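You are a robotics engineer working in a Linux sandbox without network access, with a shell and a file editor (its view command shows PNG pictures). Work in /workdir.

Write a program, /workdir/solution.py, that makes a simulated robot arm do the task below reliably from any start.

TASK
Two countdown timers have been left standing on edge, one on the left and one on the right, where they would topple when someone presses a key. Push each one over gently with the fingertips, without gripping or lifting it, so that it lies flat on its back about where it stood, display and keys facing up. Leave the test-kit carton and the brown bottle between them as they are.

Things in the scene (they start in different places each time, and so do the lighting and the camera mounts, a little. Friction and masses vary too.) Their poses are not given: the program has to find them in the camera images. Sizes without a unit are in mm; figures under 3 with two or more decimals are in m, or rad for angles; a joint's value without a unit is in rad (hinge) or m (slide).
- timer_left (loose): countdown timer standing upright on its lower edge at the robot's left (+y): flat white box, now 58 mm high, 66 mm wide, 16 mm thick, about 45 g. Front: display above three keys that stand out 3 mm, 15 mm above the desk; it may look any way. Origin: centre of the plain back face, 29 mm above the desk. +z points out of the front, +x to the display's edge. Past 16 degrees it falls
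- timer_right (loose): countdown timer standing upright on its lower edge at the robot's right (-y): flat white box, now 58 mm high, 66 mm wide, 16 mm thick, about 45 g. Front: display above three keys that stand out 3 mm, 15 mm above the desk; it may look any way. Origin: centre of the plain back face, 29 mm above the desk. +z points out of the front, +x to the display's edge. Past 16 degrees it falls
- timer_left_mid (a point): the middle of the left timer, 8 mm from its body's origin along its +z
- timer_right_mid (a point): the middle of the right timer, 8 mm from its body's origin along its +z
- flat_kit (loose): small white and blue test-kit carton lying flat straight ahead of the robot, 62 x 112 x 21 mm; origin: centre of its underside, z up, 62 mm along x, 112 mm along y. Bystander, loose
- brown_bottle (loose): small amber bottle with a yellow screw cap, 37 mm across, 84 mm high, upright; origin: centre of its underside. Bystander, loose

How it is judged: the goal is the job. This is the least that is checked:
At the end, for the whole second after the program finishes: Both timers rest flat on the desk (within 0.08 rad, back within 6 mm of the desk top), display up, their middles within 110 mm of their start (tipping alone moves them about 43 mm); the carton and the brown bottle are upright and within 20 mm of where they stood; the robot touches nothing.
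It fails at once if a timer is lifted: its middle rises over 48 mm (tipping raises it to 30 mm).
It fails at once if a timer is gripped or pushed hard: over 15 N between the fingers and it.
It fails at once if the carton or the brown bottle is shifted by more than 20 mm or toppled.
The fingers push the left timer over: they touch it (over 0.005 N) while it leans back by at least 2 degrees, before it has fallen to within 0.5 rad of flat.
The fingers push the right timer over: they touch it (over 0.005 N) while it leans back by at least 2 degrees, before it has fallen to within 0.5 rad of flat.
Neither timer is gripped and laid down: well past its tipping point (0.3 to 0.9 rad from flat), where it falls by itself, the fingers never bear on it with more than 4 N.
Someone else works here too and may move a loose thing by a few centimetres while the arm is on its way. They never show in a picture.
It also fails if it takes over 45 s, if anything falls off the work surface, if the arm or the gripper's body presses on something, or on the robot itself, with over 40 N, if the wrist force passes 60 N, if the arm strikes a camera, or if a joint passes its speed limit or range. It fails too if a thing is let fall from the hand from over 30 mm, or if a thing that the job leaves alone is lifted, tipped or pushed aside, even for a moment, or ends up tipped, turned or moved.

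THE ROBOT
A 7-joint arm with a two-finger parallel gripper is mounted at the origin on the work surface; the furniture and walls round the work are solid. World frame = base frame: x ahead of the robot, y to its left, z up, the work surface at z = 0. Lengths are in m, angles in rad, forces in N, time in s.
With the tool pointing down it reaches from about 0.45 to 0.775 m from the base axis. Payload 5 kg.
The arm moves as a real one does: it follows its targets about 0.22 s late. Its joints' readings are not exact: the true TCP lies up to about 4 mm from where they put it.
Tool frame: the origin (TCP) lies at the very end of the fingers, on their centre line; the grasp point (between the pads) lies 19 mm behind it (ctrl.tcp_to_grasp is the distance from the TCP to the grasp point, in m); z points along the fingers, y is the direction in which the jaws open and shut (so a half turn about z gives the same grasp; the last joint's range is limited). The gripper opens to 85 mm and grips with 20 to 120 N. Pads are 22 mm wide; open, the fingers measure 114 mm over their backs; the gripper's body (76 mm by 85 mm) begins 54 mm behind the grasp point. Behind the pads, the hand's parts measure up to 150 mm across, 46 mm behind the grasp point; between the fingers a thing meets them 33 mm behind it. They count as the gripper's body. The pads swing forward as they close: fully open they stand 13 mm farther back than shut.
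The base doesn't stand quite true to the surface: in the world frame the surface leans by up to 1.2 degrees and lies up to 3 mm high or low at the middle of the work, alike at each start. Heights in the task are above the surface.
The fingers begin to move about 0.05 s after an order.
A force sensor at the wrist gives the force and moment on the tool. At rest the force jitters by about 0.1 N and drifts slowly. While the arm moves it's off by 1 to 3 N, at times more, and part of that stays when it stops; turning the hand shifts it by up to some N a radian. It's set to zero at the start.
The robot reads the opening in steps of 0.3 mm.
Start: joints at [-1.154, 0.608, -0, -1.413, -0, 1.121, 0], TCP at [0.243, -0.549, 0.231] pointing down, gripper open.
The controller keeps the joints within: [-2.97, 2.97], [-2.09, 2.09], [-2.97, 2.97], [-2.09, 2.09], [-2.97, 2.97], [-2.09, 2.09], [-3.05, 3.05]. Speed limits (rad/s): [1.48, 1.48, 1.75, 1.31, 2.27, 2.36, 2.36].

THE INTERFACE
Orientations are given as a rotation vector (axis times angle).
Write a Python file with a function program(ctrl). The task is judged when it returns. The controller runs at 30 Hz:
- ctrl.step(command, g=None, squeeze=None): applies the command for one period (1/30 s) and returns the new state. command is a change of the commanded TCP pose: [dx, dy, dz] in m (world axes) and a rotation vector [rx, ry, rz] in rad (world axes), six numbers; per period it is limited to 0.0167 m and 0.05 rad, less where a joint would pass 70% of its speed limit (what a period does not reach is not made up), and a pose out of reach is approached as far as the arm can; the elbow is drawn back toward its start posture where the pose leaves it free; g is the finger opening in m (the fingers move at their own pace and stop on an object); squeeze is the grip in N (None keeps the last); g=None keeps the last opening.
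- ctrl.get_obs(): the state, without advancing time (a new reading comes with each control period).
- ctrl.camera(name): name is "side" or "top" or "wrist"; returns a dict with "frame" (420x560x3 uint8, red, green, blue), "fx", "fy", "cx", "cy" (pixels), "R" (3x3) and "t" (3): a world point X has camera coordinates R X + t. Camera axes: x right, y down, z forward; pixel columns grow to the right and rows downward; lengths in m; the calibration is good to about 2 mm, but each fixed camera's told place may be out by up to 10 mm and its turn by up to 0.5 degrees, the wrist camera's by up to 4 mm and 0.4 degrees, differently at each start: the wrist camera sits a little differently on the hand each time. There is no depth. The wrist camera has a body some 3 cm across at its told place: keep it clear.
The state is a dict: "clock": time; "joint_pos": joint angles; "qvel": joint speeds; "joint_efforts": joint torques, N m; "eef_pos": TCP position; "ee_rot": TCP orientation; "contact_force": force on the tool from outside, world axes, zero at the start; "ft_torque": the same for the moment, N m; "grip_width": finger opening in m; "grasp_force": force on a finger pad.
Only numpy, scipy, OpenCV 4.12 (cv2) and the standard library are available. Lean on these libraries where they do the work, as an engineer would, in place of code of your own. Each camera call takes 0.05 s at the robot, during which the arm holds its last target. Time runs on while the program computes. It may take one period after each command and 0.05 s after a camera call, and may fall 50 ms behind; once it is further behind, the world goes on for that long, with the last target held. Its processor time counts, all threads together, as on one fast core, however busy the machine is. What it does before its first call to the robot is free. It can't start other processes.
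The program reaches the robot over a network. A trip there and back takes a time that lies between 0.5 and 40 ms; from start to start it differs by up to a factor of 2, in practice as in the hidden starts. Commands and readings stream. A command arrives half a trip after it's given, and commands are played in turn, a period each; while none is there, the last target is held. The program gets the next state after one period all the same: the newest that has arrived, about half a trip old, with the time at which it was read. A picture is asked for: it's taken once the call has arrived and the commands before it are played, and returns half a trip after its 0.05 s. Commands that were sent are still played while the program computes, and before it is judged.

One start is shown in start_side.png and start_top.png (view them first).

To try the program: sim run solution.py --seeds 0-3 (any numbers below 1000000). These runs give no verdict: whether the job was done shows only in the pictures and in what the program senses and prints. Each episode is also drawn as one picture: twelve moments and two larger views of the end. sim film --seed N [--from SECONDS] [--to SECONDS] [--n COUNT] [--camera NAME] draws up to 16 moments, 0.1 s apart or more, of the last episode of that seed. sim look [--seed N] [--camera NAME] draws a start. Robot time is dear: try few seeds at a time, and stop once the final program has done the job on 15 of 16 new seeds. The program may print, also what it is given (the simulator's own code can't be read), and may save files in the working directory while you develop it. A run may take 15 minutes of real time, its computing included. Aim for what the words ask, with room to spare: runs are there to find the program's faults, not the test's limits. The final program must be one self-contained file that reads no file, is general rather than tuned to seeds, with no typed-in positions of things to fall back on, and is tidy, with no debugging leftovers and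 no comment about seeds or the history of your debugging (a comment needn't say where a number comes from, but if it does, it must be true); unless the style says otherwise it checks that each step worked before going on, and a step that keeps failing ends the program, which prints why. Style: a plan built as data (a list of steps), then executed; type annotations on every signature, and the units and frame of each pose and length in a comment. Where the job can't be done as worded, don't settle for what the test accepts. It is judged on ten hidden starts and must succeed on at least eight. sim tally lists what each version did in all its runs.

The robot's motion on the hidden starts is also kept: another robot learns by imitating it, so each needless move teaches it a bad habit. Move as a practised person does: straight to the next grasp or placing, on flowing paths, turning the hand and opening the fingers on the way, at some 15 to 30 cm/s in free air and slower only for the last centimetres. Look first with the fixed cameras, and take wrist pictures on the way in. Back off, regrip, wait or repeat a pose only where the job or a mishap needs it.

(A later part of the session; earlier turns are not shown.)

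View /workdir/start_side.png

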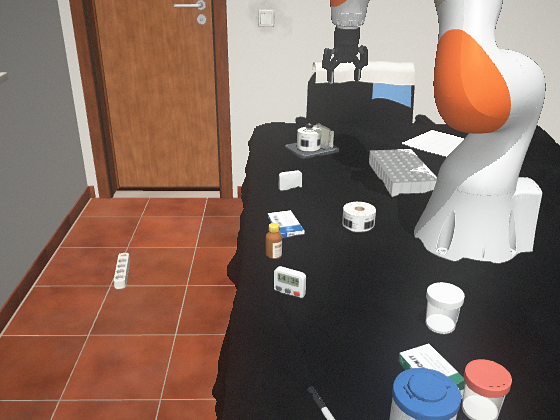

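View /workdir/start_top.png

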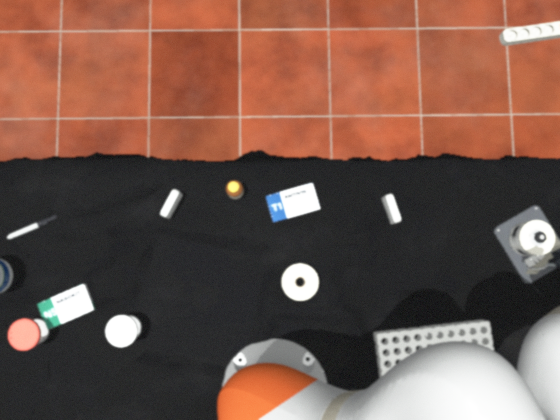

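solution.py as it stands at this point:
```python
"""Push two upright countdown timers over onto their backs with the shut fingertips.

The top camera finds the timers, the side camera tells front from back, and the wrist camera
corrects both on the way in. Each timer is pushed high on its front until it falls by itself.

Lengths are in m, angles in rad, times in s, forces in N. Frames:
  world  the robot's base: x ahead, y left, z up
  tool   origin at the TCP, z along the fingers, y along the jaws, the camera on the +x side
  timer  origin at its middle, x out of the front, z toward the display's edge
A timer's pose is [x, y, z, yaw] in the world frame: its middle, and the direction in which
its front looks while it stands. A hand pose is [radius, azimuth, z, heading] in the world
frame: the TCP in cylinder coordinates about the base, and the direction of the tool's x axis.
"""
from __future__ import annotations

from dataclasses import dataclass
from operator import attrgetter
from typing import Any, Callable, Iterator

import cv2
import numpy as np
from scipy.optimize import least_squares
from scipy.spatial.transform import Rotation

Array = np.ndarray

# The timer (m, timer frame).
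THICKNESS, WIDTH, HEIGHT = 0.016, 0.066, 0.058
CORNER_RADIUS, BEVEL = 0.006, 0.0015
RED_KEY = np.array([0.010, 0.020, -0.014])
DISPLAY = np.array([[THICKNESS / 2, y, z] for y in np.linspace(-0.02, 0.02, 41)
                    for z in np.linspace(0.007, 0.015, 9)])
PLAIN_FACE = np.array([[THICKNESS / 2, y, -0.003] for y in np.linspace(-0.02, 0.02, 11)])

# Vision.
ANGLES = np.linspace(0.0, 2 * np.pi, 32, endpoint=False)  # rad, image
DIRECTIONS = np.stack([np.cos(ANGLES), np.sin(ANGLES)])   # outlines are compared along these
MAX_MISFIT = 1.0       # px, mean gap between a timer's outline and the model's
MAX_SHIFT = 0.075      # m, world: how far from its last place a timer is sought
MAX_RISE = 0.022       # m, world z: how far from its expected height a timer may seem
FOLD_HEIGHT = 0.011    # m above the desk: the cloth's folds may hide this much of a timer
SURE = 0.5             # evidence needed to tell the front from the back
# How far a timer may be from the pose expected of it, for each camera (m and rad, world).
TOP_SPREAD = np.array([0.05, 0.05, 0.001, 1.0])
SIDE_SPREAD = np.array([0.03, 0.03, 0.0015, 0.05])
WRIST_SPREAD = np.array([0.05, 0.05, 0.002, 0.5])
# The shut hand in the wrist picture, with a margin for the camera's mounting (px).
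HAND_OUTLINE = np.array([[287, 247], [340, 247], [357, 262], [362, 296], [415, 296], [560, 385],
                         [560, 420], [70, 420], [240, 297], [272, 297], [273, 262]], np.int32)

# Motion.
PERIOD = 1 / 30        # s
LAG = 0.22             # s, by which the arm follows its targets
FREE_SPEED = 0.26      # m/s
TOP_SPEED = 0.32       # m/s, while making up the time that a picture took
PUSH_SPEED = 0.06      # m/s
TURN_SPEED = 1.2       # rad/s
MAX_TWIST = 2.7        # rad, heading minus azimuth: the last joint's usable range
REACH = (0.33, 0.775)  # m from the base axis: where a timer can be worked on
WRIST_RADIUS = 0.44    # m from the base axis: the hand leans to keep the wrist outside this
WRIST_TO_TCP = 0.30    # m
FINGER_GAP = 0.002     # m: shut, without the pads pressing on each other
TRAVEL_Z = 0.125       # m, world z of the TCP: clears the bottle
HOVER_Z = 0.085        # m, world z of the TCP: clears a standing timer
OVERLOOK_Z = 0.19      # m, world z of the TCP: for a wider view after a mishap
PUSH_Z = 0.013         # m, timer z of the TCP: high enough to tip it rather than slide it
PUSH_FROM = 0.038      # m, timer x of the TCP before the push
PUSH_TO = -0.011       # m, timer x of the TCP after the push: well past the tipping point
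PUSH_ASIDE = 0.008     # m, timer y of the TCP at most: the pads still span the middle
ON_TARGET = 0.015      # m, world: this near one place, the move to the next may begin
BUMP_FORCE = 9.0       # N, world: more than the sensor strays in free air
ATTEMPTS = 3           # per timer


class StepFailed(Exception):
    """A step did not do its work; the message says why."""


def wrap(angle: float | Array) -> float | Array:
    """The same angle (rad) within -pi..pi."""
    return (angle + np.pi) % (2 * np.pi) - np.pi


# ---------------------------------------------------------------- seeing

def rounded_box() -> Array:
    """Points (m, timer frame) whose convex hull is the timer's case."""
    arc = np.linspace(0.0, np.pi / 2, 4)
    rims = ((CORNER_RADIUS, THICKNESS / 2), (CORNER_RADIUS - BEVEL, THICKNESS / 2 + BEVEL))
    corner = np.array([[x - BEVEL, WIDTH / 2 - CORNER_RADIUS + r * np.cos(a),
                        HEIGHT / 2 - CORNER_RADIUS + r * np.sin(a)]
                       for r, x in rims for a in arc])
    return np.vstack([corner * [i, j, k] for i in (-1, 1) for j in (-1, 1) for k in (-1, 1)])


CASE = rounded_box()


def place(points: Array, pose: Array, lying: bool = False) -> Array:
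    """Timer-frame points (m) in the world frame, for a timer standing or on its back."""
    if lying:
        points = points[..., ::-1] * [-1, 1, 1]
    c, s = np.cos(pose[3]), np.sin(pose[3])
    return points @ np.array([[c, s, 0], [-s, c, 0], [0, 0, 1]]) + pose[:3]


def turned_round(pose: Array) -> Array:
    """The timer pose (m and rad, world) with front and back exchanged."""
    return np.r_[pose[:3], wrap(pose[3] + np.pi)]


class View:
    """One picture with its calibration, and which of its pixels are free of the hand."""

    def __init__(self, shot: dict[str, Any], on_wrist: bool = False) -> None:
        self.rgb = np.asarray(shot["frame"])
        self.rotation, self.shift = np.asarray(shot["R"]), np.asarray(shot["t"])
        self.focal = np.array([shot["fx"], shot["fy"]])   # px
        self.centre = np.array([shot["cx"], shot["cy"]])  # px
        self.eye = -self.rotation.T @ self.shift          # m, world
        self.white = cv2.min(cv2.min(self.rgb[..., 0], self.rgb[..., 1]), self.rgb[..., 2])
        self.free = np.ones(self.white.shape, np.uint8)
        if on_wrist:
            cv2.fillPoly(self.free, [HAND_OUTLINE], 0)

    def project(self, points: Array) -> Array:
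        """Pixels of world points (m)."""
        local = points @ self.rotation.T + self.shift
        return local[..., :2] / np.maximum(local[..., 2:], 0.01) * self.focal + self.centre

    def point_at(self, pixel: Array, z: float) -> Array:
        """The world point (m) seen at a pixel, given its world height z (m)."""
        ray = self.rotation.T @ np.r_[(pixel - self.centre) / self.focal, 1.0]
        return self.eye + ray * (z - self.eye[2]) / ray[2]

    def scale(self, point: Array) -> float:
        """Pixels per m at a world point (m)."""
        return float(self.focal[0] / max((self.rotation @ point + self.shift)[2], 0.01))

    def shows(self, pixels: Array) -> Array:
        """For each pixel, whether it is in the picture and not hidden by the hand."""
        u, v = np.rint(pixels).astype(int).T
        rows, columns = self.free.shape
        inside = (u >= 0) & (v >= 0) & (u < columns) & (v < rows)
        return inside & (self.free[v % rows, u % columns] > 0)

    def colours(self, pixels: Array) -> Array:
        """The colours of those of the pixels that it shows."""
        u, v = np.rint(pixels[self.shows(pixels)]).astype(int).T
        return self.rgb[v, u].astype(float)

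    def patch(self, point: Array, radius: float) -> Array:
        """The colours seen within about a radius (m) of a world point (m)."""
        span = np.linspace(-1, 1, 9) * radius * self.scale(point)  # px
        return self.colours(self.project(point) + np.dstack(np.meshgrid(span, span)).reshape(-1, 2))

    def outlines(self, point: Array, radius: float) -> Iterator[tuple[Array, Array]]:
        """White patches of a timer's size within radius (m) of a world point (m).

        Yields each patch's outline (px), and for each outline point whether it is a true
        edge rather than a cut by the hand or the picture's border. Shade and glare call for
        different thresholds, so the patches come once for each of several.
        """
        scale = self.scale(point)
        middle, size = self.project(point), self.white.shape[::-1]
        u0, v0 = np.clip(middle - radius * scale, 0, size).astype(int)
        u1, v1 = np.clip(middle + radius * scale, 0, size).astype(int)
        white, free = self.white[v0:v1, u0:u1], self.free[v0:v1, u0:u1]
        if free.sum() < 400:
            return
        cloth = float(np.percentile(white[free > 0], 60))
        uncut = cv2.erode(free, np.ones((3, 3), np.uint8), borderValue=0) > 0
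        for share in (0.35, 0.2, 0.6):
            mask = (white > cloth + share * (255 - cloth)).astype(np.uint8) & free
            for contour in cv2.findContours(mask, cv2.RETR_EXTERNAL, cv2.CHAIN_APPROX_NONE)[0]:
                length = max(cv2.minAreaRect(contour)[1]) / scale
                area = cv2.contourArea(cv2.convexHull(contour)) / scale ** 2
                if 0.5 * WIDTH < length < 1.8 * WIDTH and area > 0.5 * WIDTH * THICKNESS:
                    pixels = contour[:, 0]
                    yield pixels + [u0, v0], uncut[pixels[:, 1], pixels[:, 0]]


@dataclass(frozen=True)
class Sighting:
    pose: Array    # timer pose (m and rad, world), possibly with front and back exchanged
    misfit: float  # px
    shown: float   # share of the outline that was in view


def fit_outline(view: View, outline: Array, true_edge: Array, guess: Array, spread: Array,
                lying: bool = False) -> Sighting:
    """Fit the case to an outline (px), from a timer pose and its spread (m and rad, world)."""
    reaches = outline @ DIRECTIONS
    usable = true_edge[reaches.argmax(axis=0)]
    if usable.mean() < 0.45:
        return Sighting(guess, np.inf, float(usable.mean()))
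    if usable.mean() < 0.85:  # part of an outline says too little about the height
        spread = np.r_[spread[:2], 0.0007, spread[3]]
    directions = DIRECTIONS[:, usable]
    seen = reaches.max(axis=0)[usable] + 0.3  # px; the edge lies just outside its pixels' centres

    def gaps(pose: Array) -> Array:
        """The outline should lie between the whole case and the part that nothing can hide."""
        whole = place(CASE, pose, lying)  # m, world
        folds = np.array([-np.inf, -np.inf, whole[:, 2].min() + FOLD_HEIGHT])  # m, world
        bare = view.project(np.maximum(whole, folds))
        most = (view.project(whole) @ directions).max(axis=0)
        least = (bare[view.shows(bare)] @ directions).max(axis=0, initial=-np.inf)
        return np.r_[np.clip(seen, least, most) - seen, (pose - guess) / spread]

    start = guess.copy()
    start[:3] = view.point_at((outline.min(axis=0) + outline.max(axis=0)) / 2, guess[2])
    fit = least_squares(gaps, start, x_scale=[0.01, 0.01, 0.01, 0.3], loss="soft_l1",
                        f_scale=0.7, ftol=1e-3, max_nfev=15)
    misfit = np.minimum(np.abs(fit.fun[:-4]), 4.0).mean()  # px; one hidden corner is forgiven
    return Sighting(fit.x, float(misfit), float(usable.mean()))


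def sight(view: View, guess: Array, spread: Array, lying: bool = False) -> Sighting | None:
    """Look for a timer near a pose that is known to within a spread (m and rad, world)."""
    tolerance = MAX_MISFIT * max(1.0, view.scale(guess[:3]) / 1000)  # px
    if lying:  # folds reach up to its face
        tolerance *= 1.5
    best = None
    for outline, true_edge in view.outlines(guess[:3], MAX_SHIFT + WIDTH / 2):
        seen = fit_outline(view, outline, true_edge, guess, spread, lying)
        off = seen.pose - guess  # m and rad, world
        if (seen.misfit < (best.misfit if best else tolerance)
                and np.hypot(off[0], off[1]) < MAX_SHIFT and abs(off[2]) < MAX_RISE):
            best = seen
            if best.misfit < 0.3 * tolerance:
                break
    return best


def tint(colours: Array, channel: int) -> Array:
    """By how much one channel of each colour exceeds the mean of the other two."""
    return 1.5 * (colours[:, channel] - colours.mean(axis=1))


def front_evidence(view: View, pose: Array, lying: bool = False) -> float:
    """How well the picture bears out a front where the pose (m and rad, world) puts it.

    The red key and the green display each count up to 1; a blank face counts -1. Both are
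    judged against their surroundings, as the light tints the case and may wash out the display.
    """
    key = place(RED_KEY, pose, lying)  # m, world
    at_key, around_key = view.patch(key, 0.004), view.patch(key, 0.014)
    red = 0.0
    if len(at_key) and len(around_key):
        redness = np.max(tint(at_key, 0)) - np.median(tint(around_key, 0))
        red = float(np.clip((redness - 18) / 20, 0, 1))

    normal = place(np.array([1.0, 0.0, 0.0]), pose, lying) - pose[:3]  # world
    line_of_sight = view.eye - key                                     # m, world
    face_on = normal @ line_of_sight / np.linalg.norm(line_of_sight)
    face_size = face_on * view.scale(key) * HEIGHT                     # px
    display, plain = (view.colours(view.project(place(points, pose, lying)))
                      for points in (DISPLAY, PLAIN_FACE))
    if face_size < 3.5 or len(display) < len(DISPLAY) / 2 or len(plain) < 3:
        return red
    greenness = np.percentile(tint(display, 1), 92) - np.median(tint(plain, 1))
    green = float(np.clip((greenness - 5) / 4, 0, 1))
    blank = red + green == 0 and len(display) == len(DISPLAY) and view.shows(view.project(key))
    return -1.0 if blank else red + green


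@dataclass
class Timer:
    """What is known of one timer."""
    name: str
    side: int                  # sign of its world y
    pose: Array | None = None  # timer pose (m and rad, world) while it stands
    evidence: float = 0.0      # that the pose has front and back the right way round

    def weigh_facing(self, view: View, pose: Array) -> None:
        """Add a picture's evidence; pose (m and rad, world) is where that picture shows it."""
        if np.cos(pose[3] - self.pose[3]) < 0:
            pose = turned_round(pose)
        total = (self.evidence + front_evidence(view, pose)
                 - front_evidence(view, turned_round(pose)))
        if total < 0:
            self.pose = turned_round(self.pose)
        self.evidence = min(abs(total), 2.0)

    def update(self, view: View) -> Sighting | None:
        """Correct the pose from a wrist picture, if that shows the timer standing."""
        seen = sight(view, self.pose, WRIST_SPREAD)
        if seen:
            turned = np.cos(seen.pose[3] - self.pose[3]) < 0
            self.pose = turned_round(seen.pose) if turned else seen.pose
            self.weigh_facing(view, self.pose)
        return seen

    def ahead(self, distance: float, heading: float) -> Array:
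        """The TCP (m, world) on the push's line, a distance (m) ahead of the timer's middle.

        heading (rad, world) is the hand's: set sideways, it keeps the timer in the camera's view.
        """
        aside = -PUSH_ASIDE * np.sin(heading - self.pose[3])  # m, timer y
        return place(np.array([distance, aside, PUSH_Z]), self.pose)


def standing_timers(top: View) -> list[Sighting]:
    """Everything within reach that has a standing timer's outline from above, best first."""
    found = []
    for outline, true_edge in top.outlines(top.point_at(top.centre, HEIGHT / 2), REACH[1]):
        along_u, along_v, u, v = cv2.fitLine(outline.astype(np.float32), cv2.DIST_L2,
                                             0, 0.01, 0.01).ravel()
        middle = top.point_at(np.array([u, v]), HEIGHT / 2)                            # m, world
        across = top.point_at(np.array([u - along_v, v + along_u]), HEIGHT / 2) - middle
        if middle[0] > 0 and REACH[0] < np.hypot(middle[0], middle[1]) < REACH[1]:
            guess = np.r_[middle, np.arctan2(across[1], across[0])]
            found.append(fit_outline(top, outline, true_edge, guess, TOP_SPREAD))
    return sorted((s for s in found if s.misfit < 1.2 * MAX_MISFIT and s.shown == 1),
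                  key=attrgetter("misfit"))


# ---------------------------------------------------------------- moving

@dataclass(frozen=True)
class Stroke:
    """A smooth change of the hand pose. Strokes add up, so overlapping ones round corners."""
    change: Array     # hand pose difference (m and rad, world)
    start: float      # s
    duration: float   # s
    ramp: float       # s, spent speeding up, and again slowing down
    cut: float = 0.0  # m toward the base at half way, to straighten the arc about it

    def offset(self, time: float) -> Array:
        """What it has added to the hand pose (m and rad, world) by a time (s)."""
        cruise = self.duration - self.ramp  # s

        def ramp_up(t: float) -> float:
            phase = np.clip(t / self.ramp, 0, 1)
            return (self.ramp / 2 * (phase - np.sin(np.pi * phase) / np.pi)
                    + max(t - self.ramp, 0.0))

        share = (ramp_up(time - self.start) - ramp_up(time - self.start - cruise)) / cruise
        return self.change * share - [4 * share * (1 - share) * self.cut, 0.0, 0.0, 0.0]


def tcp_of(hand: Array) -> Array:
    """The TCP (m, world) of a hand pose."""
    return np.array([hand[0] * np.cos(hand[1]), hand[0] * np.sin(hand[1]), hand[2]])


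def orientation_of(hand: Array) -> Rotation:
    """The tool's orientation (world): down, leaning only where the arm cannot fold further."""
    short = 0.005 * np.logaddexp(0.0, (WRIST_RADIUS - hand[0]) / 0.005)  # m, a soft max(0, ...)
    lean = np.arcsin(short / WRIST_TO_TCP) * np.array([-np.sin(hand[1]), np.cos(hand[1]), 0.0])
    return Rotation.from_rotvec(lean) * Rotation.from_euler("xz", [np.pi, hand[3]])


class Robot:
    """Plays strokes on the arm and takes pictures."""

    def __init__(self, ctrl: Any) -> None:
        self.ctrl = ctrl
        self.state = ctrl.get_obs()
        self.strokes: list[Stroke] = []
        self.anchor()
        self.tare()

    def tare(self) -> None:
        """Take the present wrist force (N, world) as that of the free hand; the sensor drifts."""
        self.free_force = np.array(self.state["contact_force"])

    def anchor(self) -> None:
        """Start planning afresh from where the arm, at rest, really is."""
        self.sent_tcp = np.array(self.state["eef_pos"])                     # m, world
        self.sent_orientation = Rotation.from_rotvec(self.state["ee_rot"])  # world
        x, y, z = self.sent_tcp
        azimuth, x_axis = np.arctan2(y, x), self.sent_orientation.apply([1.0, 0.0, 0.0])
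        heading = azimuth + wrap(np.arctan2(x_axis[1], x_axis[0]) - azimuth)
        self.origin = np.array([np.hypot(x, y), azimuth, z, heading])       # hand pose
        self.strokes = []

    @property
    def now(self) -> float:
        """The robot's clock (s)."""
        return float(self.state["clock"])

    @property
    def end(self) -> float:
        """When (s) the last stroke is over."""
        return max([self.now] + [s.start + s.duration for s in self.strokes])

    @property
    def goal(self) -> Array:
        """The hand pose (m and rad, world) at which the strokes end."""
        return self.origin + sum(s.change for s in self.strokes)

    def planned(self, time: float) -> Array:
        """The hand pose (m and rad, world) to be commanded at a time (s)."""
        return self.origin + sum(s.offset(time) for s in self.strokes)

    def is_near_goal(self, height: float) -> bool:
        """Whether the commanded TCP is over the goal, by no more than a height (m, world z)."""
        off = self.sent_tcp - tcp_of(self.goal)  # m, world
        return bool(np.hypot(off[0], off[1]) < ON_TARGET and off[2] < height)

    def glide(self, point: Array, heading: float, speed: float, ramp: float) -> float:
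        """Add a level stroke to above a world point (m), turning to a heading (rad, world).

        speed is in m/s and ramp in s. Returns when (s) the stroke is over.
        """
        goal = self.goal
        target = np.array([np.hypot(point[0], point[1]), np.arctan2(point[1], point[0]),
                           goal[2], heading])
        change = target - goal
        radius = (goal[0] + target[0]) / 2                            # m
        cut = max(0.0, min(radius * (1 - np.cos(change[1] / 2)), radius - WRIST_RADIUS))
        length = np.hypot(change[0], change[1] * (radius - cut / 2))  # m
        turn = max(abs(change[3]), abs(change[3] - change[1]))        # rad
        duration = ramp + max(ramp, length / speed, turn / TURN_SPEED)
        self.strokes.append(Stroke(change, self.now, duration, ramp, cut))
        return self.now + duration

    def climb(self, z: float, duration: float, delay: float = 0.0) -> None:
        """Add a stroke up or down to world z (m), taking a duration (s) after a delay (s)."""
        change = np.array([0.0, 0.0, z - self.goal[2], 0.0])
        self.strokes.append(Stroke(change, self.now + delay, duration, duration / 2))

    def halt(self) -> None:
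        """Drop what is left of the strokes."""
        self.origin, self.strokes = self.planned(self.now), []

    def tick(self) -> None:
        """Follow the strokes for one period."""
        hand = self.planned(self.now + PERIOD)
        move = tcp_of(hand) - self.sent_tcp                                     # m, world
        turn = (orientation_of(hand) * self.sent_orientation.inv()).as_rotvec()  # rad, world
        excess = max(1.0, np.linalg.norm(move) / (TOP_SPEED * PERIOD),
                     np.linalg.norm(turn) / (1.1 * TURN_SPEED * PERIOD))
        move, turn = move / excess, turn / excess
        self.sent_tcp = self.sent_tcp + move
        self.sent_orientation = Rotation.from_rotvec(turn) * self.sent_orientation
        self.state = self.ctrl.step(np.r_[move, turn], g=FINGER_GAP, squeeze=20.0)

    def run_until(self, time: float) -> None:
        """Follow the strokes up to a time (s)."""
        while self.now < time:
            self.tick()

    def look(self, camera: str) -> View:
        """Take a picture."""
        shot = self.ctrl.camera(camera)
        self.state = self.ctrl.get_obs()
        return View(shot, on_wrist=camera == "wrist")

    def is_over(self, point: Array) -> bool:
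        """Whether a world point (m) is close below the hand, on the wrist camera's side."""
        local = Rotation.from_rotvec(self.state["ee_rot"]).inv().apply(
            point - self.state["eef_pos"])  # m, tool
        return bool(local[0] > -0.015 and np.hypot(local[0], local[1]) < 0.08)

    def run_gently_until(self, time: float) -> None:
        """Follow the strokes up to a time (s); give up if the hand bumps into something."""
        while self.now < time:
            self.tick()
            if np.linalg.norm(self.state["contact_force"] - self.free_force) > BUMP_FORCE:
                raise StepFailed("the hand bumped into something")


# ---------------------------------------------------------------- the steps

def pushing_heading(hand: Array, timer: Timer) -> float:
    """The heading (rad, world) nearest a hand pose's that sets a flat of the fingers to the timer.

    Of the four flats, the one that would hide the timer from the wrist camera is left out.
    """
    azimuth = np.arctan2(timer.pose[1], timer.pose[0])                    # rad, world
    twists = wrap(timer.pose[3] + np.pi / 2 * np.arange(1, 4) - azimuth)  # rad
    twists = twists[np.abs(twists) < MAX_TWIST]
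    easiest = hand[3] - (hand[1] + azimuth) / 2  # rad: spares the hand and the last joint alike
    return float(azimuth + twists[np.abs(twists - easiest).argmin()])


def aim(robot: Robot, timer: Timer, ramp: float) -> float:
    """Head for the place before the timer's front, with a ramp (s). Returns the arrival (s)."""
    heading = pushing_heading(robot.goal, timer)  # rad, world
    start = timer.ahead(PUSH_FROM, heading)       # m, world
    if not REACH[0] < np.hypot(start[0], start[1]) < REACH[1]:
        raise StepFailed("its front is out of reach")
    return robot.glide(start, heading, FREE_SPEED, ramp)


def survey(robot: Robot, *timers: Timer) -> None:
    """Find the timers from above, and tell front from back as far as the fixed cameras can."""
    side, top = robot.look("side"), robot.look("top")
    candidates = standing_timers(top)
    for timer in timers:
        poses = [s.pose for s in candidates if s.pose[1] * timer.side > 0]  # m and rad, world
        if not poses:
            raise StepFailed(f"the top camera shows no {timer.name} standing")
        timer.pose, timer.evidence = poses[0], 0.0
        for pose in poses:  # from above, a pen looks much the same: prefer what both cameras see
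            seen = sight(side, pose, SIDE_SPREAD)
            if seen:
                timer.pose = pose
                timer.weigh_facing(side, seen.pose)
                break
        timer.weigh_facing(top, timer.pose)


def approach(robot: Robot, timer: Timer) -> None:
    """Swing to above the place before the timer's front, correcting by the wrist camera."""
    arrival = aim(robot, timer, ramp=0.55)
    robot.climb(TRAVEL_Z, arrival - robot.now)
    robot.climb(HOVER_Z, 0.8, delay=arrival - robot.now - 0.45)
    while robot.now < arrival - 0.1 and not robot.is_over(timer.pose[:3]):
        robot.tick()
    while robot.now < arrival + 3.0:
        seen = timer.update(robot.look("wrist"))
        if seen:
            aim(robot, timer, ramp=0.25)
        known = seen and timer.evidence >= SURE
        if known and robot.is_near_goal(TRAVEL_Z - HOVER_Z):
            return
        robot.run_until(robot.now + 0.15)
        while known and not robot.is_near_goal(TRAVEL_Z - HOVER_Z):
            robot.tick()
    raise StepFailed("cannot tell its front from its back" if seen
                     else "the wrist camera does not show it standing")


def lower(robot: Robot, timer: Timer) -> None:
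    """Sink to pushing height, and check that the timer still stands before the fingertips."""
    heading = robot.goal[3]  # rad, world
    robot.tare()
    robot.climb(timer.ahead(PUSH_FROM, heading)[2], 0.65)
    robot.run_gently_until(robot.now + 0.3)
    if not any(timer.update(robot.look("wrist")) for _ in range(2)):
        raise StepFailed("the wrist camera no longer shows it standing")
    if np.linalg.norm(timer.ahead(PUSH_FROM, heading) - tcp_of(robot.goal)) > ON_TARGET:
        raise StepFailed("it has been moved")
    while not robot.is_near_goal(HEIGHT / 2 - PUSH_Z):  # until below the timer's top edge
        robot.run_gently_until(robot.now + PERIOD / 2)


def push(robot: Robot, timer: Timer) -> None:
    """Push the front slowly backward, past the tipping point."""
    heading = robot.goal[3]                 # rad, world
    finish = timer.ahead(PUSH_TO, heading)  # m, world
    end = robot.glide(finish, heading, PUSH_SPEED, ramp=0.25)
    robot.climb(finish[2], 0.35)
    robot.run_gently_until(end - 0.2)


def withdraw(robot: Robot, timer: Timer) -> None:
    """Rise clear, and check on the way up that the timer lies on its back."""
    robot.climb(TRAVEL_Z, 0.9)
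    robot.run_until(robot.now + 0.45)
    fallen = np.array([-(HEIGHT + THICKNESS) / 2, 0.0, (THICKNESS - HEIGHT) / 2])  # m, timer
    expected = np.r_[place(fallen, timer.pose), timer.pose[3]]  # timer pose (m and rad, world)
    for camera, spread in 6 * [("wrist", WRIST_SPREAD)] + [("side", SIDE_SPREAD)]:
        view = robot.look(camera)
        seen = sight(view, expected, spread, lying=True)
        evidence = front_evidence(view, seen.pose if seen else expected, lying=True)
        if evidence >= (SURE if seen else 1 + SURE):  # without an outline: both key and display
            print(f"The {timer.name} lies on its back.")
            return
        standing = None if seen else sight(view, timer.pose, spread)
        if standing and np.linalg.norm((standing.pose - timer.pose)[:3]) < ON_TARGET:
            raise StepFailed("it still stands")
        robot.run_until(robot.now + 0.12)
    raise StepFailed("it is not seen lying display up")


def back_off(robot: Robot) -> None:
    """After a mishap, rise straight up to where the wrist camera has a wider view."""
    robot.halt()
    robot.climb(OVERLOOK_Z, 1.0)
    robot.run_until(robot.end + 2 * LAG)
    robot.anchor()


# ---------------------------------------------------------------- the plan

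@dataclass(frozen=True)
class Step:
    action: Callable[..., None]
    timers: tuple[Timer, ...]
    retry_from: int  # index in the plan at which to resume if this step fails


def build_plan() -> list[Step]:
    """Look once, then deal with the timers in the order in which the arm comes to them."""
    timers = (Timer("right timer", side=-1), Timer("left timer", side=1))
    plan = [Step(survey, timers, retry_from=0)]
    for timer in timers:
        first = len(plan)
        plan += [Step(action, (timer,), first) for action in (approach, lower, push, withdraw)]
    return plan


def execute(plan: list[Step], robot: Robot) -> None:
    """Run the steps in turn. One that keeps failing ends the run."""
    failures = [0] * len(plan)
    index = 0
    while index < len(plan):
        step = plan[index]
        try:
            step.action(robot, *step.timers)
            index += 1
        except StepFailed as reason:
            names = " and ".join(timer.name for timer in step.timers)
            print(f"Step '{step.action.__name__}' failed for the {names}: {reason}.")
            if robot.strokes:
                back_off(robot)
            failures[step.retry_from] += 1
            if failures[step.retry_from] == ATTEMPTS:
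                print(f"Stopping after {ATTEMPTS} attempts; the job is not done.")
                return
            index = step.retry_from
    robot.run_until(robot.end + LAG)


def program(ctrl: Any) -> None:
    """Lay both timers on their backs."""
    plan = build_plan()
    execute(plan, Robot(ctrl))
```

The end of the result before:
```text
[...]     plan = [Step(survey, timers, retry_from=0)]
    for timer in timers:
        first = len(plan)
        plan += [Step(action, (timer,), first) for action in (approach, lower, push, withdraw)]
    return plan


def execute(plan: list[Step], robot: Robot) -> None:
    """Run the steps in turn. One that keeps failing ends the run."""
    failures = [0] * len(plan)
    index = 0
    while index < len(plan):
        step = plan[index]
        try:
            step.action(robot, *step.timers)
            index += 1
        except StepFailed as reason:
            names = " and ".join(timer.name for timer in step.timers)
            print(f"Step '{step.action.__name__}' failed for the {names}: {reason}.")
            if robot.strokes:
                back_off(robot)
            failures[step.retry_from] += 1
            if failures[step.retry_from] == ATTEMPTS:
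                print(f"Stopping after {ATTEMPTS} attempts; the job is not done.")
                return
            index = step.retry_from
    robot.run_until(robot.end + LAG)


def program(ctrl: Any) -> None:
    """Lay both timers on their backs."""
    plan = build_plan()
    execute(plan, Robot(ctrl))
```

```bash
cd /workdir; python - <<'E'
s=open('solution.py').read()
def rep(a,b,n=1):
    global s
    assert s.count(a)==n,(a,s.count(a))
    s=s.replace(a,b)
rep("((CORNER_RADIUS, THICKNESS / 2), (CORNER_RADIUS - BEVEL, THICKNESS / 2 + BEVEL))","((CORNER_RADIUS, THICKNESS / 2 - BEVEL), (CORNER_RADIUS - BEVEL, THICKNESS / 2))")
rep("[[x - BEVEL, WIDTH","[[x, WIDTH")
rep('''    while robot.now < arrival + 3.0:
        seen = timer.update(robot.look("wrist"))
        if seen:
            aim(robot, timer, ramp=0.25)
''','''    deadline, seen = arrival + 1.0, None  # s
    while robot.now < deadline:
        seen = timer.update(robot.look("wrist"))
        if seen:
            deadline = arrival + 3.0  # s; leaves time to follow a timer that has been moved
            aim(robot, timer, ramp=0.25)
''')
rep('''    while robot.now < deadline:
''','''    while robot.now < deadline:
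''')
rep('''"""Timer-frame points (m) in the world frame, for a timer standing or on its back."""''','''"""Timer-frame points (m) in the world, at a pose (m and rad, world), upright or on its back."""''')
rep('''        middle = top.point_at(np.array([u, v]), HEIGHT / 2)                            # m, world
        across = top.point_at(np.array([u - along_v, v + along_u]), HEIGHT / 2) - middle
''','''        middle = top.point_at(np.array([u, v]), HEIGHT / 2)  # m, world, as is the next
        across = top.point_at(np.array([u - along_v, v + along_u]), HEIGHT / 2) - middle
''')
rep("move = tcp_of(hand) - self.sent_tcp                                     # m","move = tcp_of(hand) - self.sent_tcp                                      # m")
rep('''        self.rotation, self.shift = np.asarray(shot["R"]), np.asarray(shot["t"])
''','''        self.rotation = np.asarray(shot["R"])             # world to camera
        self.shift = np.asarray(shot["t"])                # m, camera
''')
rep('''        def ramp_up(t: float) -> float:
''','''        def ramp_up(t: float) -> float:
            """The way made (in s at full speed) a time t (s) after setting off from rest."""
''')
open('solution.py','w').write(s)
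E
awk 'length>100' solution.py
cat > ends.py <<'E'
import glob,sys,cv2,numpy as np,os
ims=[]
for s in range(int(sys.argv[1]),int(sys.argv[2])+1):
    f=max(glob.glob(f'pics/film_*_{s}.png'),key=os.path.getmtime); im=cv2.imread(f)
    ims.append(cv2.putText(cv2.resize(im[675:],None,fx=.8,fy=.8,interpolation=cv2.INTER_AREA),str(s),(5,40),0,.8,(0,255,255),2))
cv2.imwrite('pics/ends.png',np.vstack([np.hstack(ims[i:i+2]) for i in range(0,len(ims),2)]))
E
sim run solution.py --seeds 200-207 | grep -v drawn; python ends.py 200 207
```

View /workdir/pics/ends.png

```text
seed 200: ran (10.54 s, 0.08 s of it while the program computed)
  peaks (forces smoothed over 0.04 s; joint_speed as a share of its limit): {'wrist_N': 1.98, 'joint_speed': 0.42}
  printed:
    The right timer lies on its back.
    The left timer lies on its back.
seed 201: ran (10.24 s, 0.07 s of it while the program computed)
  peaks (forces smoothed over 0.04 s; joint_speed as a share of its limit): {'wrist_N': 1.7, 'joint_speed': 0.41}
  printed:
    The right timer lies on its back.
    The left timer lies on its back.
seed 202: ran (10.39 s, 0.06 s of it while the program computed)
  peaks (forces smoothed over 0.04 s; joint_speed as a share of its limit): {'wrist_N': 1.75, 'joint_speed': 0.36}
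  printed:
    The right timer lies on its back.
    The left timer lies on its back.
seed 203: ran (10.56 s, 0.07 s of it while the program computed)
  peaks (forces smoothed over 0.04 s; joint_speed as a share of its limit): {'wrist_N': 1.99, 'joint_speed': 0.46}; upsets: ['timer_left was moved 23 mm at 5.8 s']
  printed:
    The right timer lies on its back.
    The left timer lies on its back.
seed 204: ran (10.72 s, 0.09 s of it while the program computed)
  peaks (forces smoothed over 0.04 s; joint_speed as a share of its limit): {'wrist_N': 1.83, 'joint_speed': 0.39}
  printed:
    The right timer lies on its back.
    The left timer lies on its back.
seed 205: ran (11.04 s, 0.09 s of it while the program computed)
  peaks (forces smoothed over 0.04 s; joint_speed as a share of its limit): {'wrist_N': 1.82, 'joint_speed': 0.36}; upsets: ['timer_left was moved 21 mm at 5.8 s']
  printed:
    The right timer lies on its back.
    The left timer lies on its back.
seed 206: ran (11.12 s, 0.09 s of it while the program computed)
  peaks (forces smoothed over 0.04 s; joint_speed as a share of its limit): {'wrist_N': 1.74, 'joint_speed': 0.47}; upsets: ['timer_left was moved 22 mm at 6.2 s']
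  printed:
    The right timer lies on its back.
    The left timer lies on its back.
seed 207: ran (10.95 s, 0.16 s of it while the program computed)
  peaks (forces smoothed over 0.04 s; joint_speed as a share of its limit): {'wrist_N': 1.81, 'joint_speed': 0.37}; upsets: ['timer_left was moved 16 mm at 5.6 s']
  printed:
    The right timer lies on its back.
    The left timer lies on its back.
8 run
```

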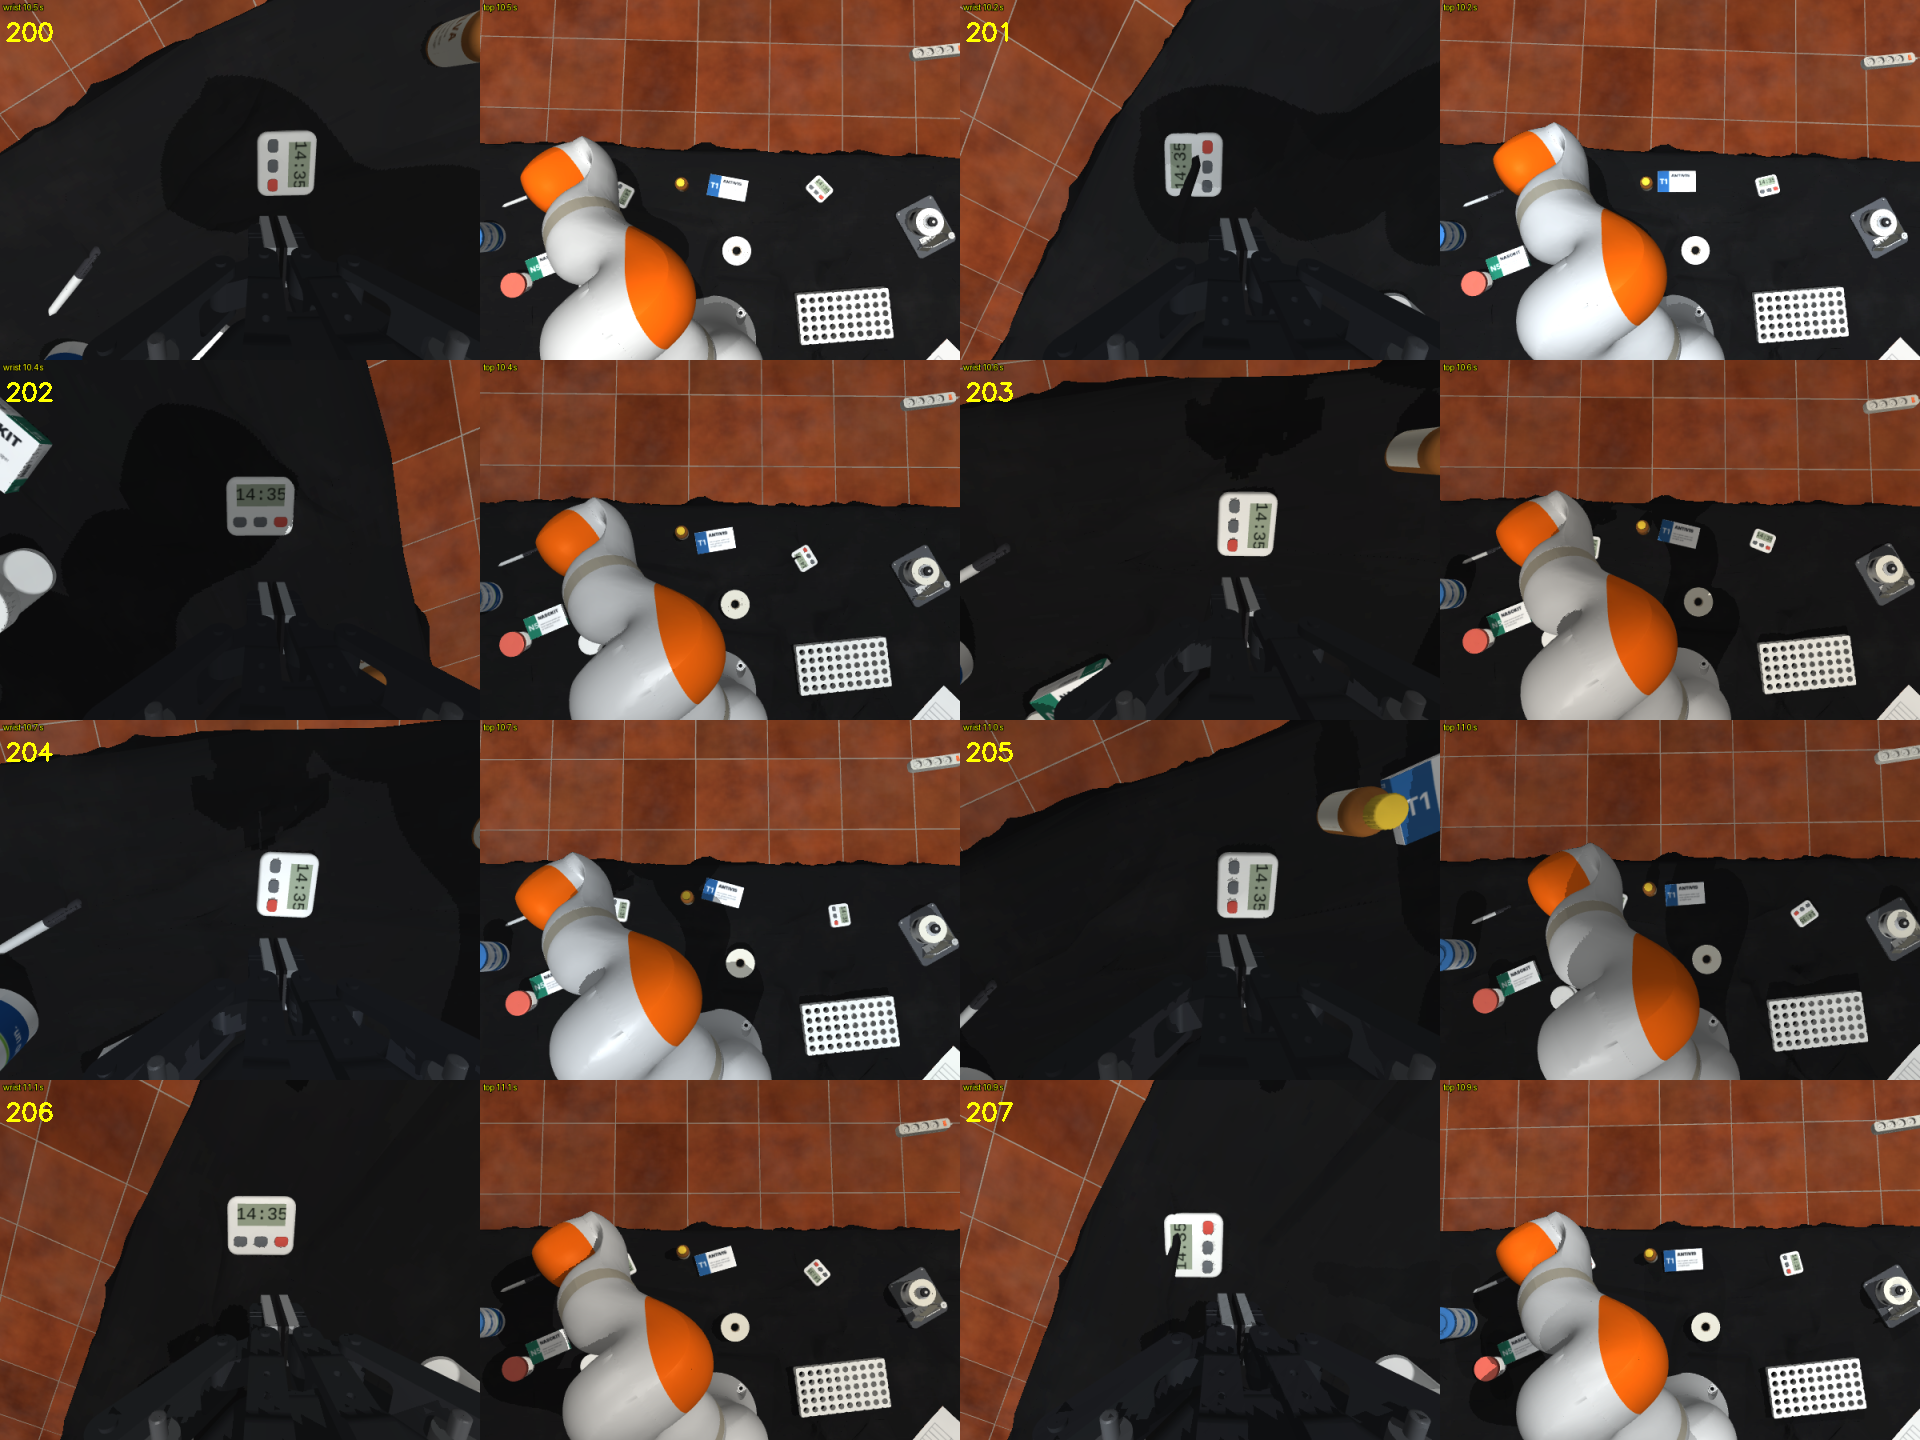

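```bash
cd /workdir; sim run solution.py --seeds 208-215 | grep -v drawn; python ends.py 208 215; sim tally
```

View /workdir/pics/ends.png

```text
seed 208: ran (10.39 s, 0.07 s of it while the program computed)
  peaks (forces smoothed over 0.04 s; joint_speed as a share of its limit): {'wrist_N': 1.61, 'joint_speed': 0.41}
  printed:
    The right timer lies on its back.
    The left timer lies on its back.
seed 209: ran (9.99 s, 0.08 s of it while the program computed)
  peaks (forces smoothed over 0.04 s; joint_speed as a share of its limit): {'wrist_N': 1.9, 'joint_speed': 0.4}
  printed:
    The right timer lies on its back.
    The left timer lies on its back.
seed 210: ran (10.34 s, 0.08 s of it while the program computed)
  peaks (forces smoothed over 0.04 s; joint_speed as a share of its limit): {'wrist_N': 1.9, 'joint_speed': 0.46}; upsets: ['timer_left was moved 23 mm at 5.8 s']
  printed:
    The right timer lies on its back.
    The left timer lies on its back.
seed 211: ran (10.38 s, 0.08 s of it while the program computed)
  peaks (forces smoothed over 0.04 s; joint_speed as a share of its limit): {'wrist_N': 1.7, 'joint_speed': 0.46}; upsets: ['timer_left was moved 22 mm at 5.5 s']
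  printed:
    The right timer lies on its back.
    The left timer lies on its back.
seed 212: ran (9.83 s, 0.12 s of it while the program computed)
  peaks (forces smoothed over 0.04 s; joint_speed as a share of its limit): {'wrist_N': 1.65, 'joint_speed': 0.38}
  printed:
    The right timer lies on its back.
    The left timer lies on its back.
seed 213: ran (10.47 s, 0.07 s of it while the program computed)
  peaks (forces smoothed over 0.04 s; joint_speed as a share of its limit): {'wrist_N': 1.89, 'joint_speed': 0.37}
  printed:
    The right timer lies on its back.
    The left timer lies on its back.
seed 214: ran (11.06 s, 0.09 s of it while the program computed)
  peaks (forces smoothed over 0.04 s; joint_speed as a share of its limit): {'wrist_N': 1.6, 'joint_speed': 0.32}; upsets: ['timer_left was moved 24 mm at 6.0 s']
  printed:
    The right timer lies on its back.
    The left timer lies on its back.
seed 215: ran (9.97 s, 0.08 s of it while the program computed)
  peaks (forces smoothed over 0.04 s; joint_speed as a share of its limit): {'wrist_N': 1.75, 'joint_speed': 0.38}; upsets: ['timer_left was moved 25 mm at 5.1 s']
  printed:
    The right timer lies on its back.
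    The left timer lies on its back.
8 run
version 1, probe.py: 1 runs, on seeds 0; peak wrist force 0 N, highest fall 0 mm, largest shift of a thing to be left alone 0 mm
version 2, probe.py: 11 runs, on seeds 1-11; peak wrist force 0 N, highest fall 0 mm, largest shift of a thing to be left alone 0 mm
version 3, probe2.py: 1 runs, on seeds 1; peak wrist force 2 N, highest fall 9 mm, largest shift of a thing to be left alone 0 mm
version 4, dev.py: 4 runs, on seeds 0-3; peak wrist force 2 N, highest fall 10 mm, largest shift of a thing to be left alone 0 mm
version 5, devf.py: 3 runs, on seeds 4-6; peak wrist force 77 N, highest fall 10 mm, largest shift of a thing to be left alone 0 mm
version 6, devf.py: 3 runs, on seeds 4-6; peak wrist force 3 N, highest fall 10 mm, largest shift of a thing to be left alone 0 mm
version 7, dev.py: 6 runs, on seeds 100-105; peak wrist force 2 N, highest fall 10 mm, largest shift of a thing to be left alone 0 mm
version 8, solution.py as it stands: 16 runs, on seeds 200-215; peak wrist force 2 N, highest fall 10 mm, largest shift of a thing to be left alone 0 mm
```

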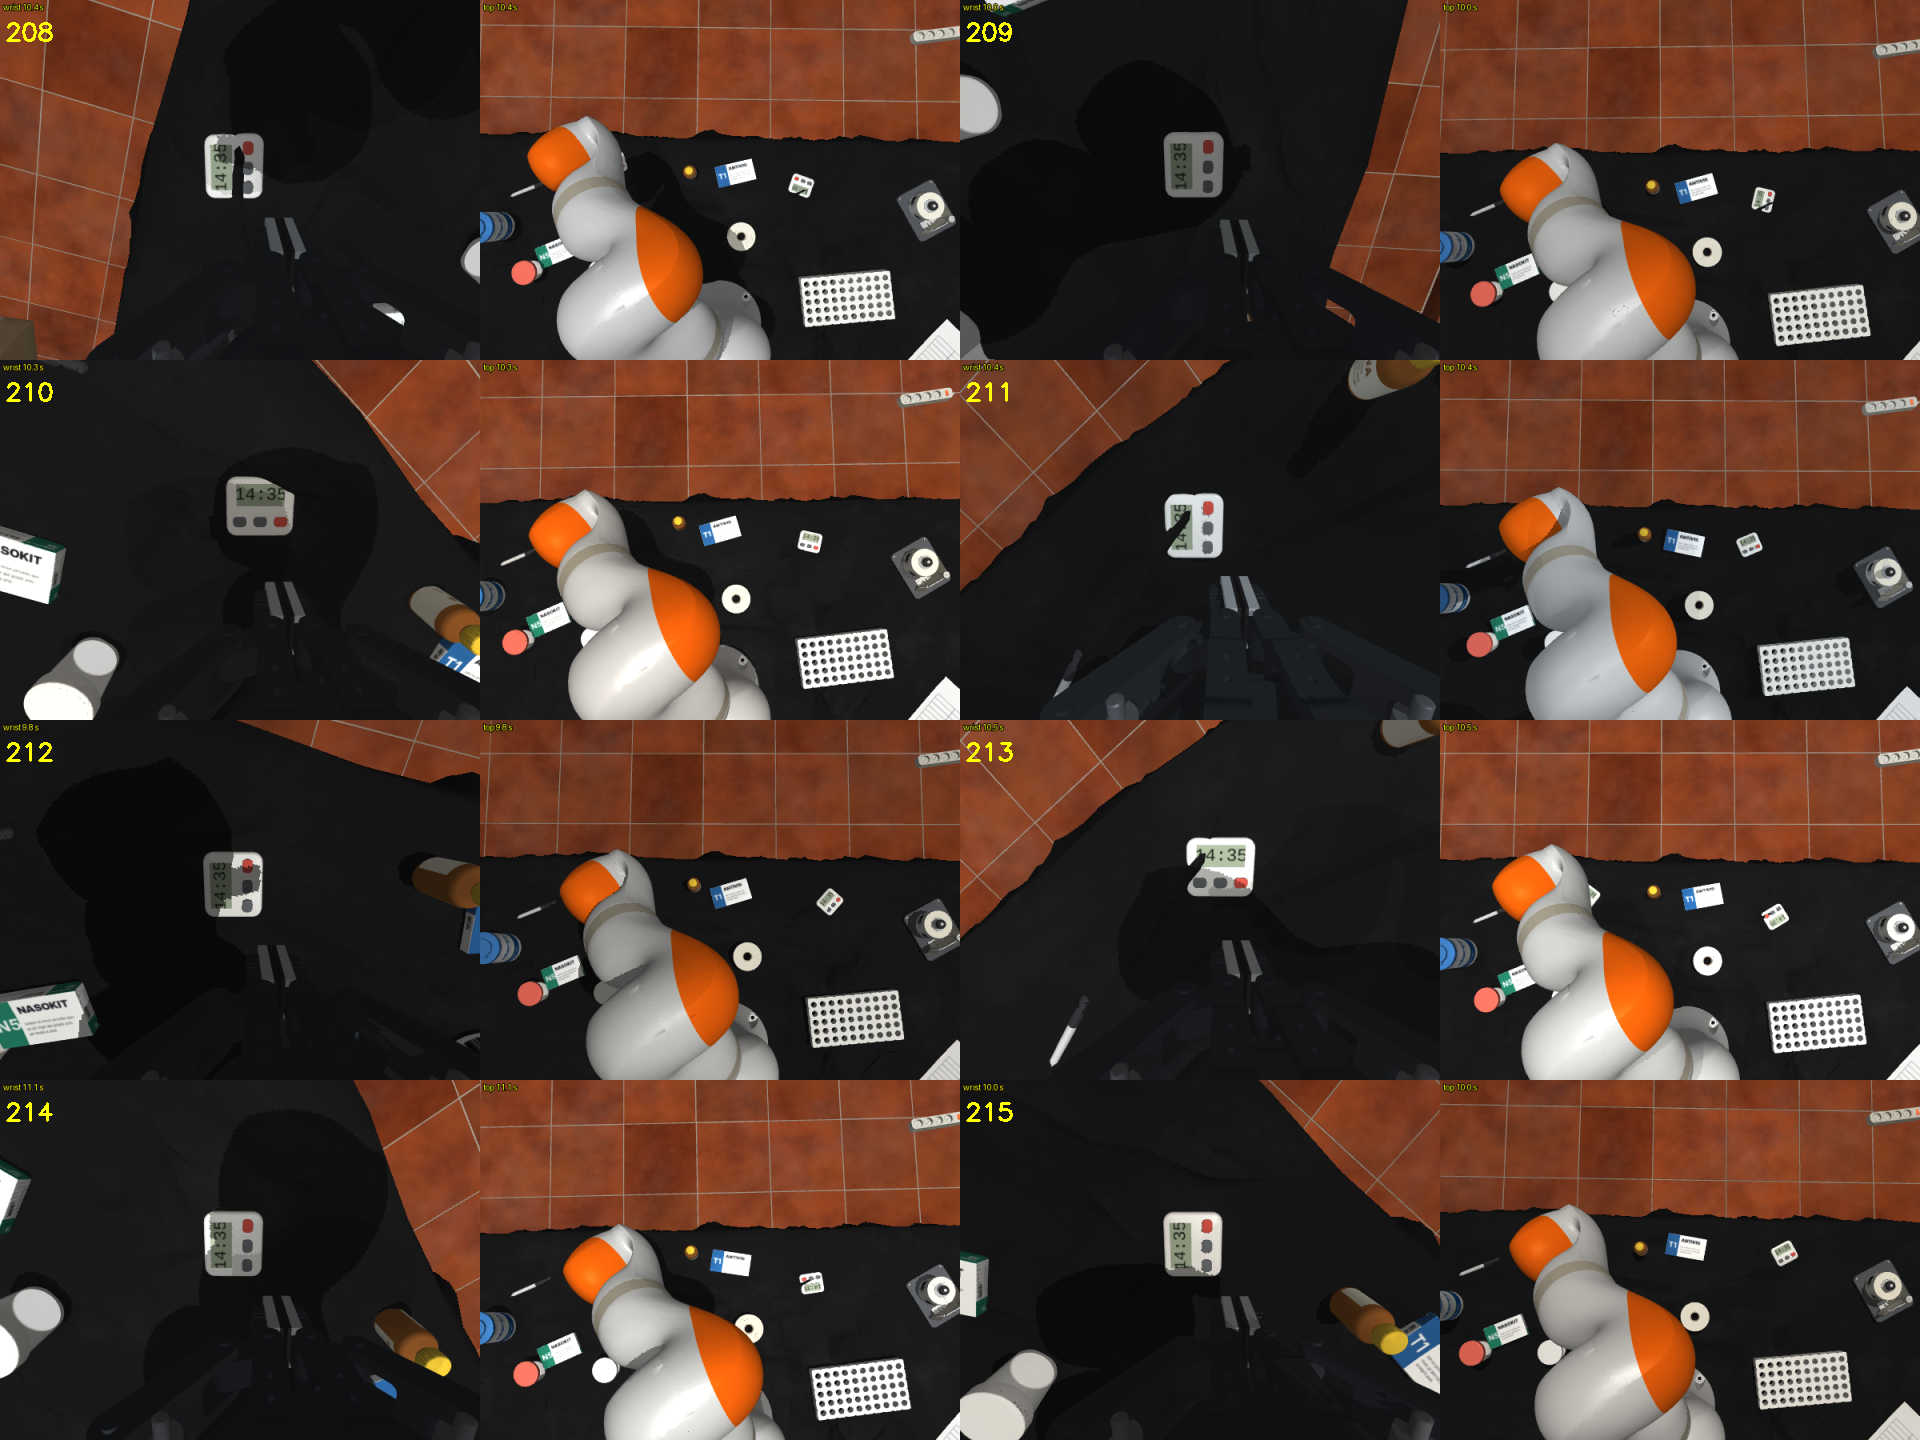

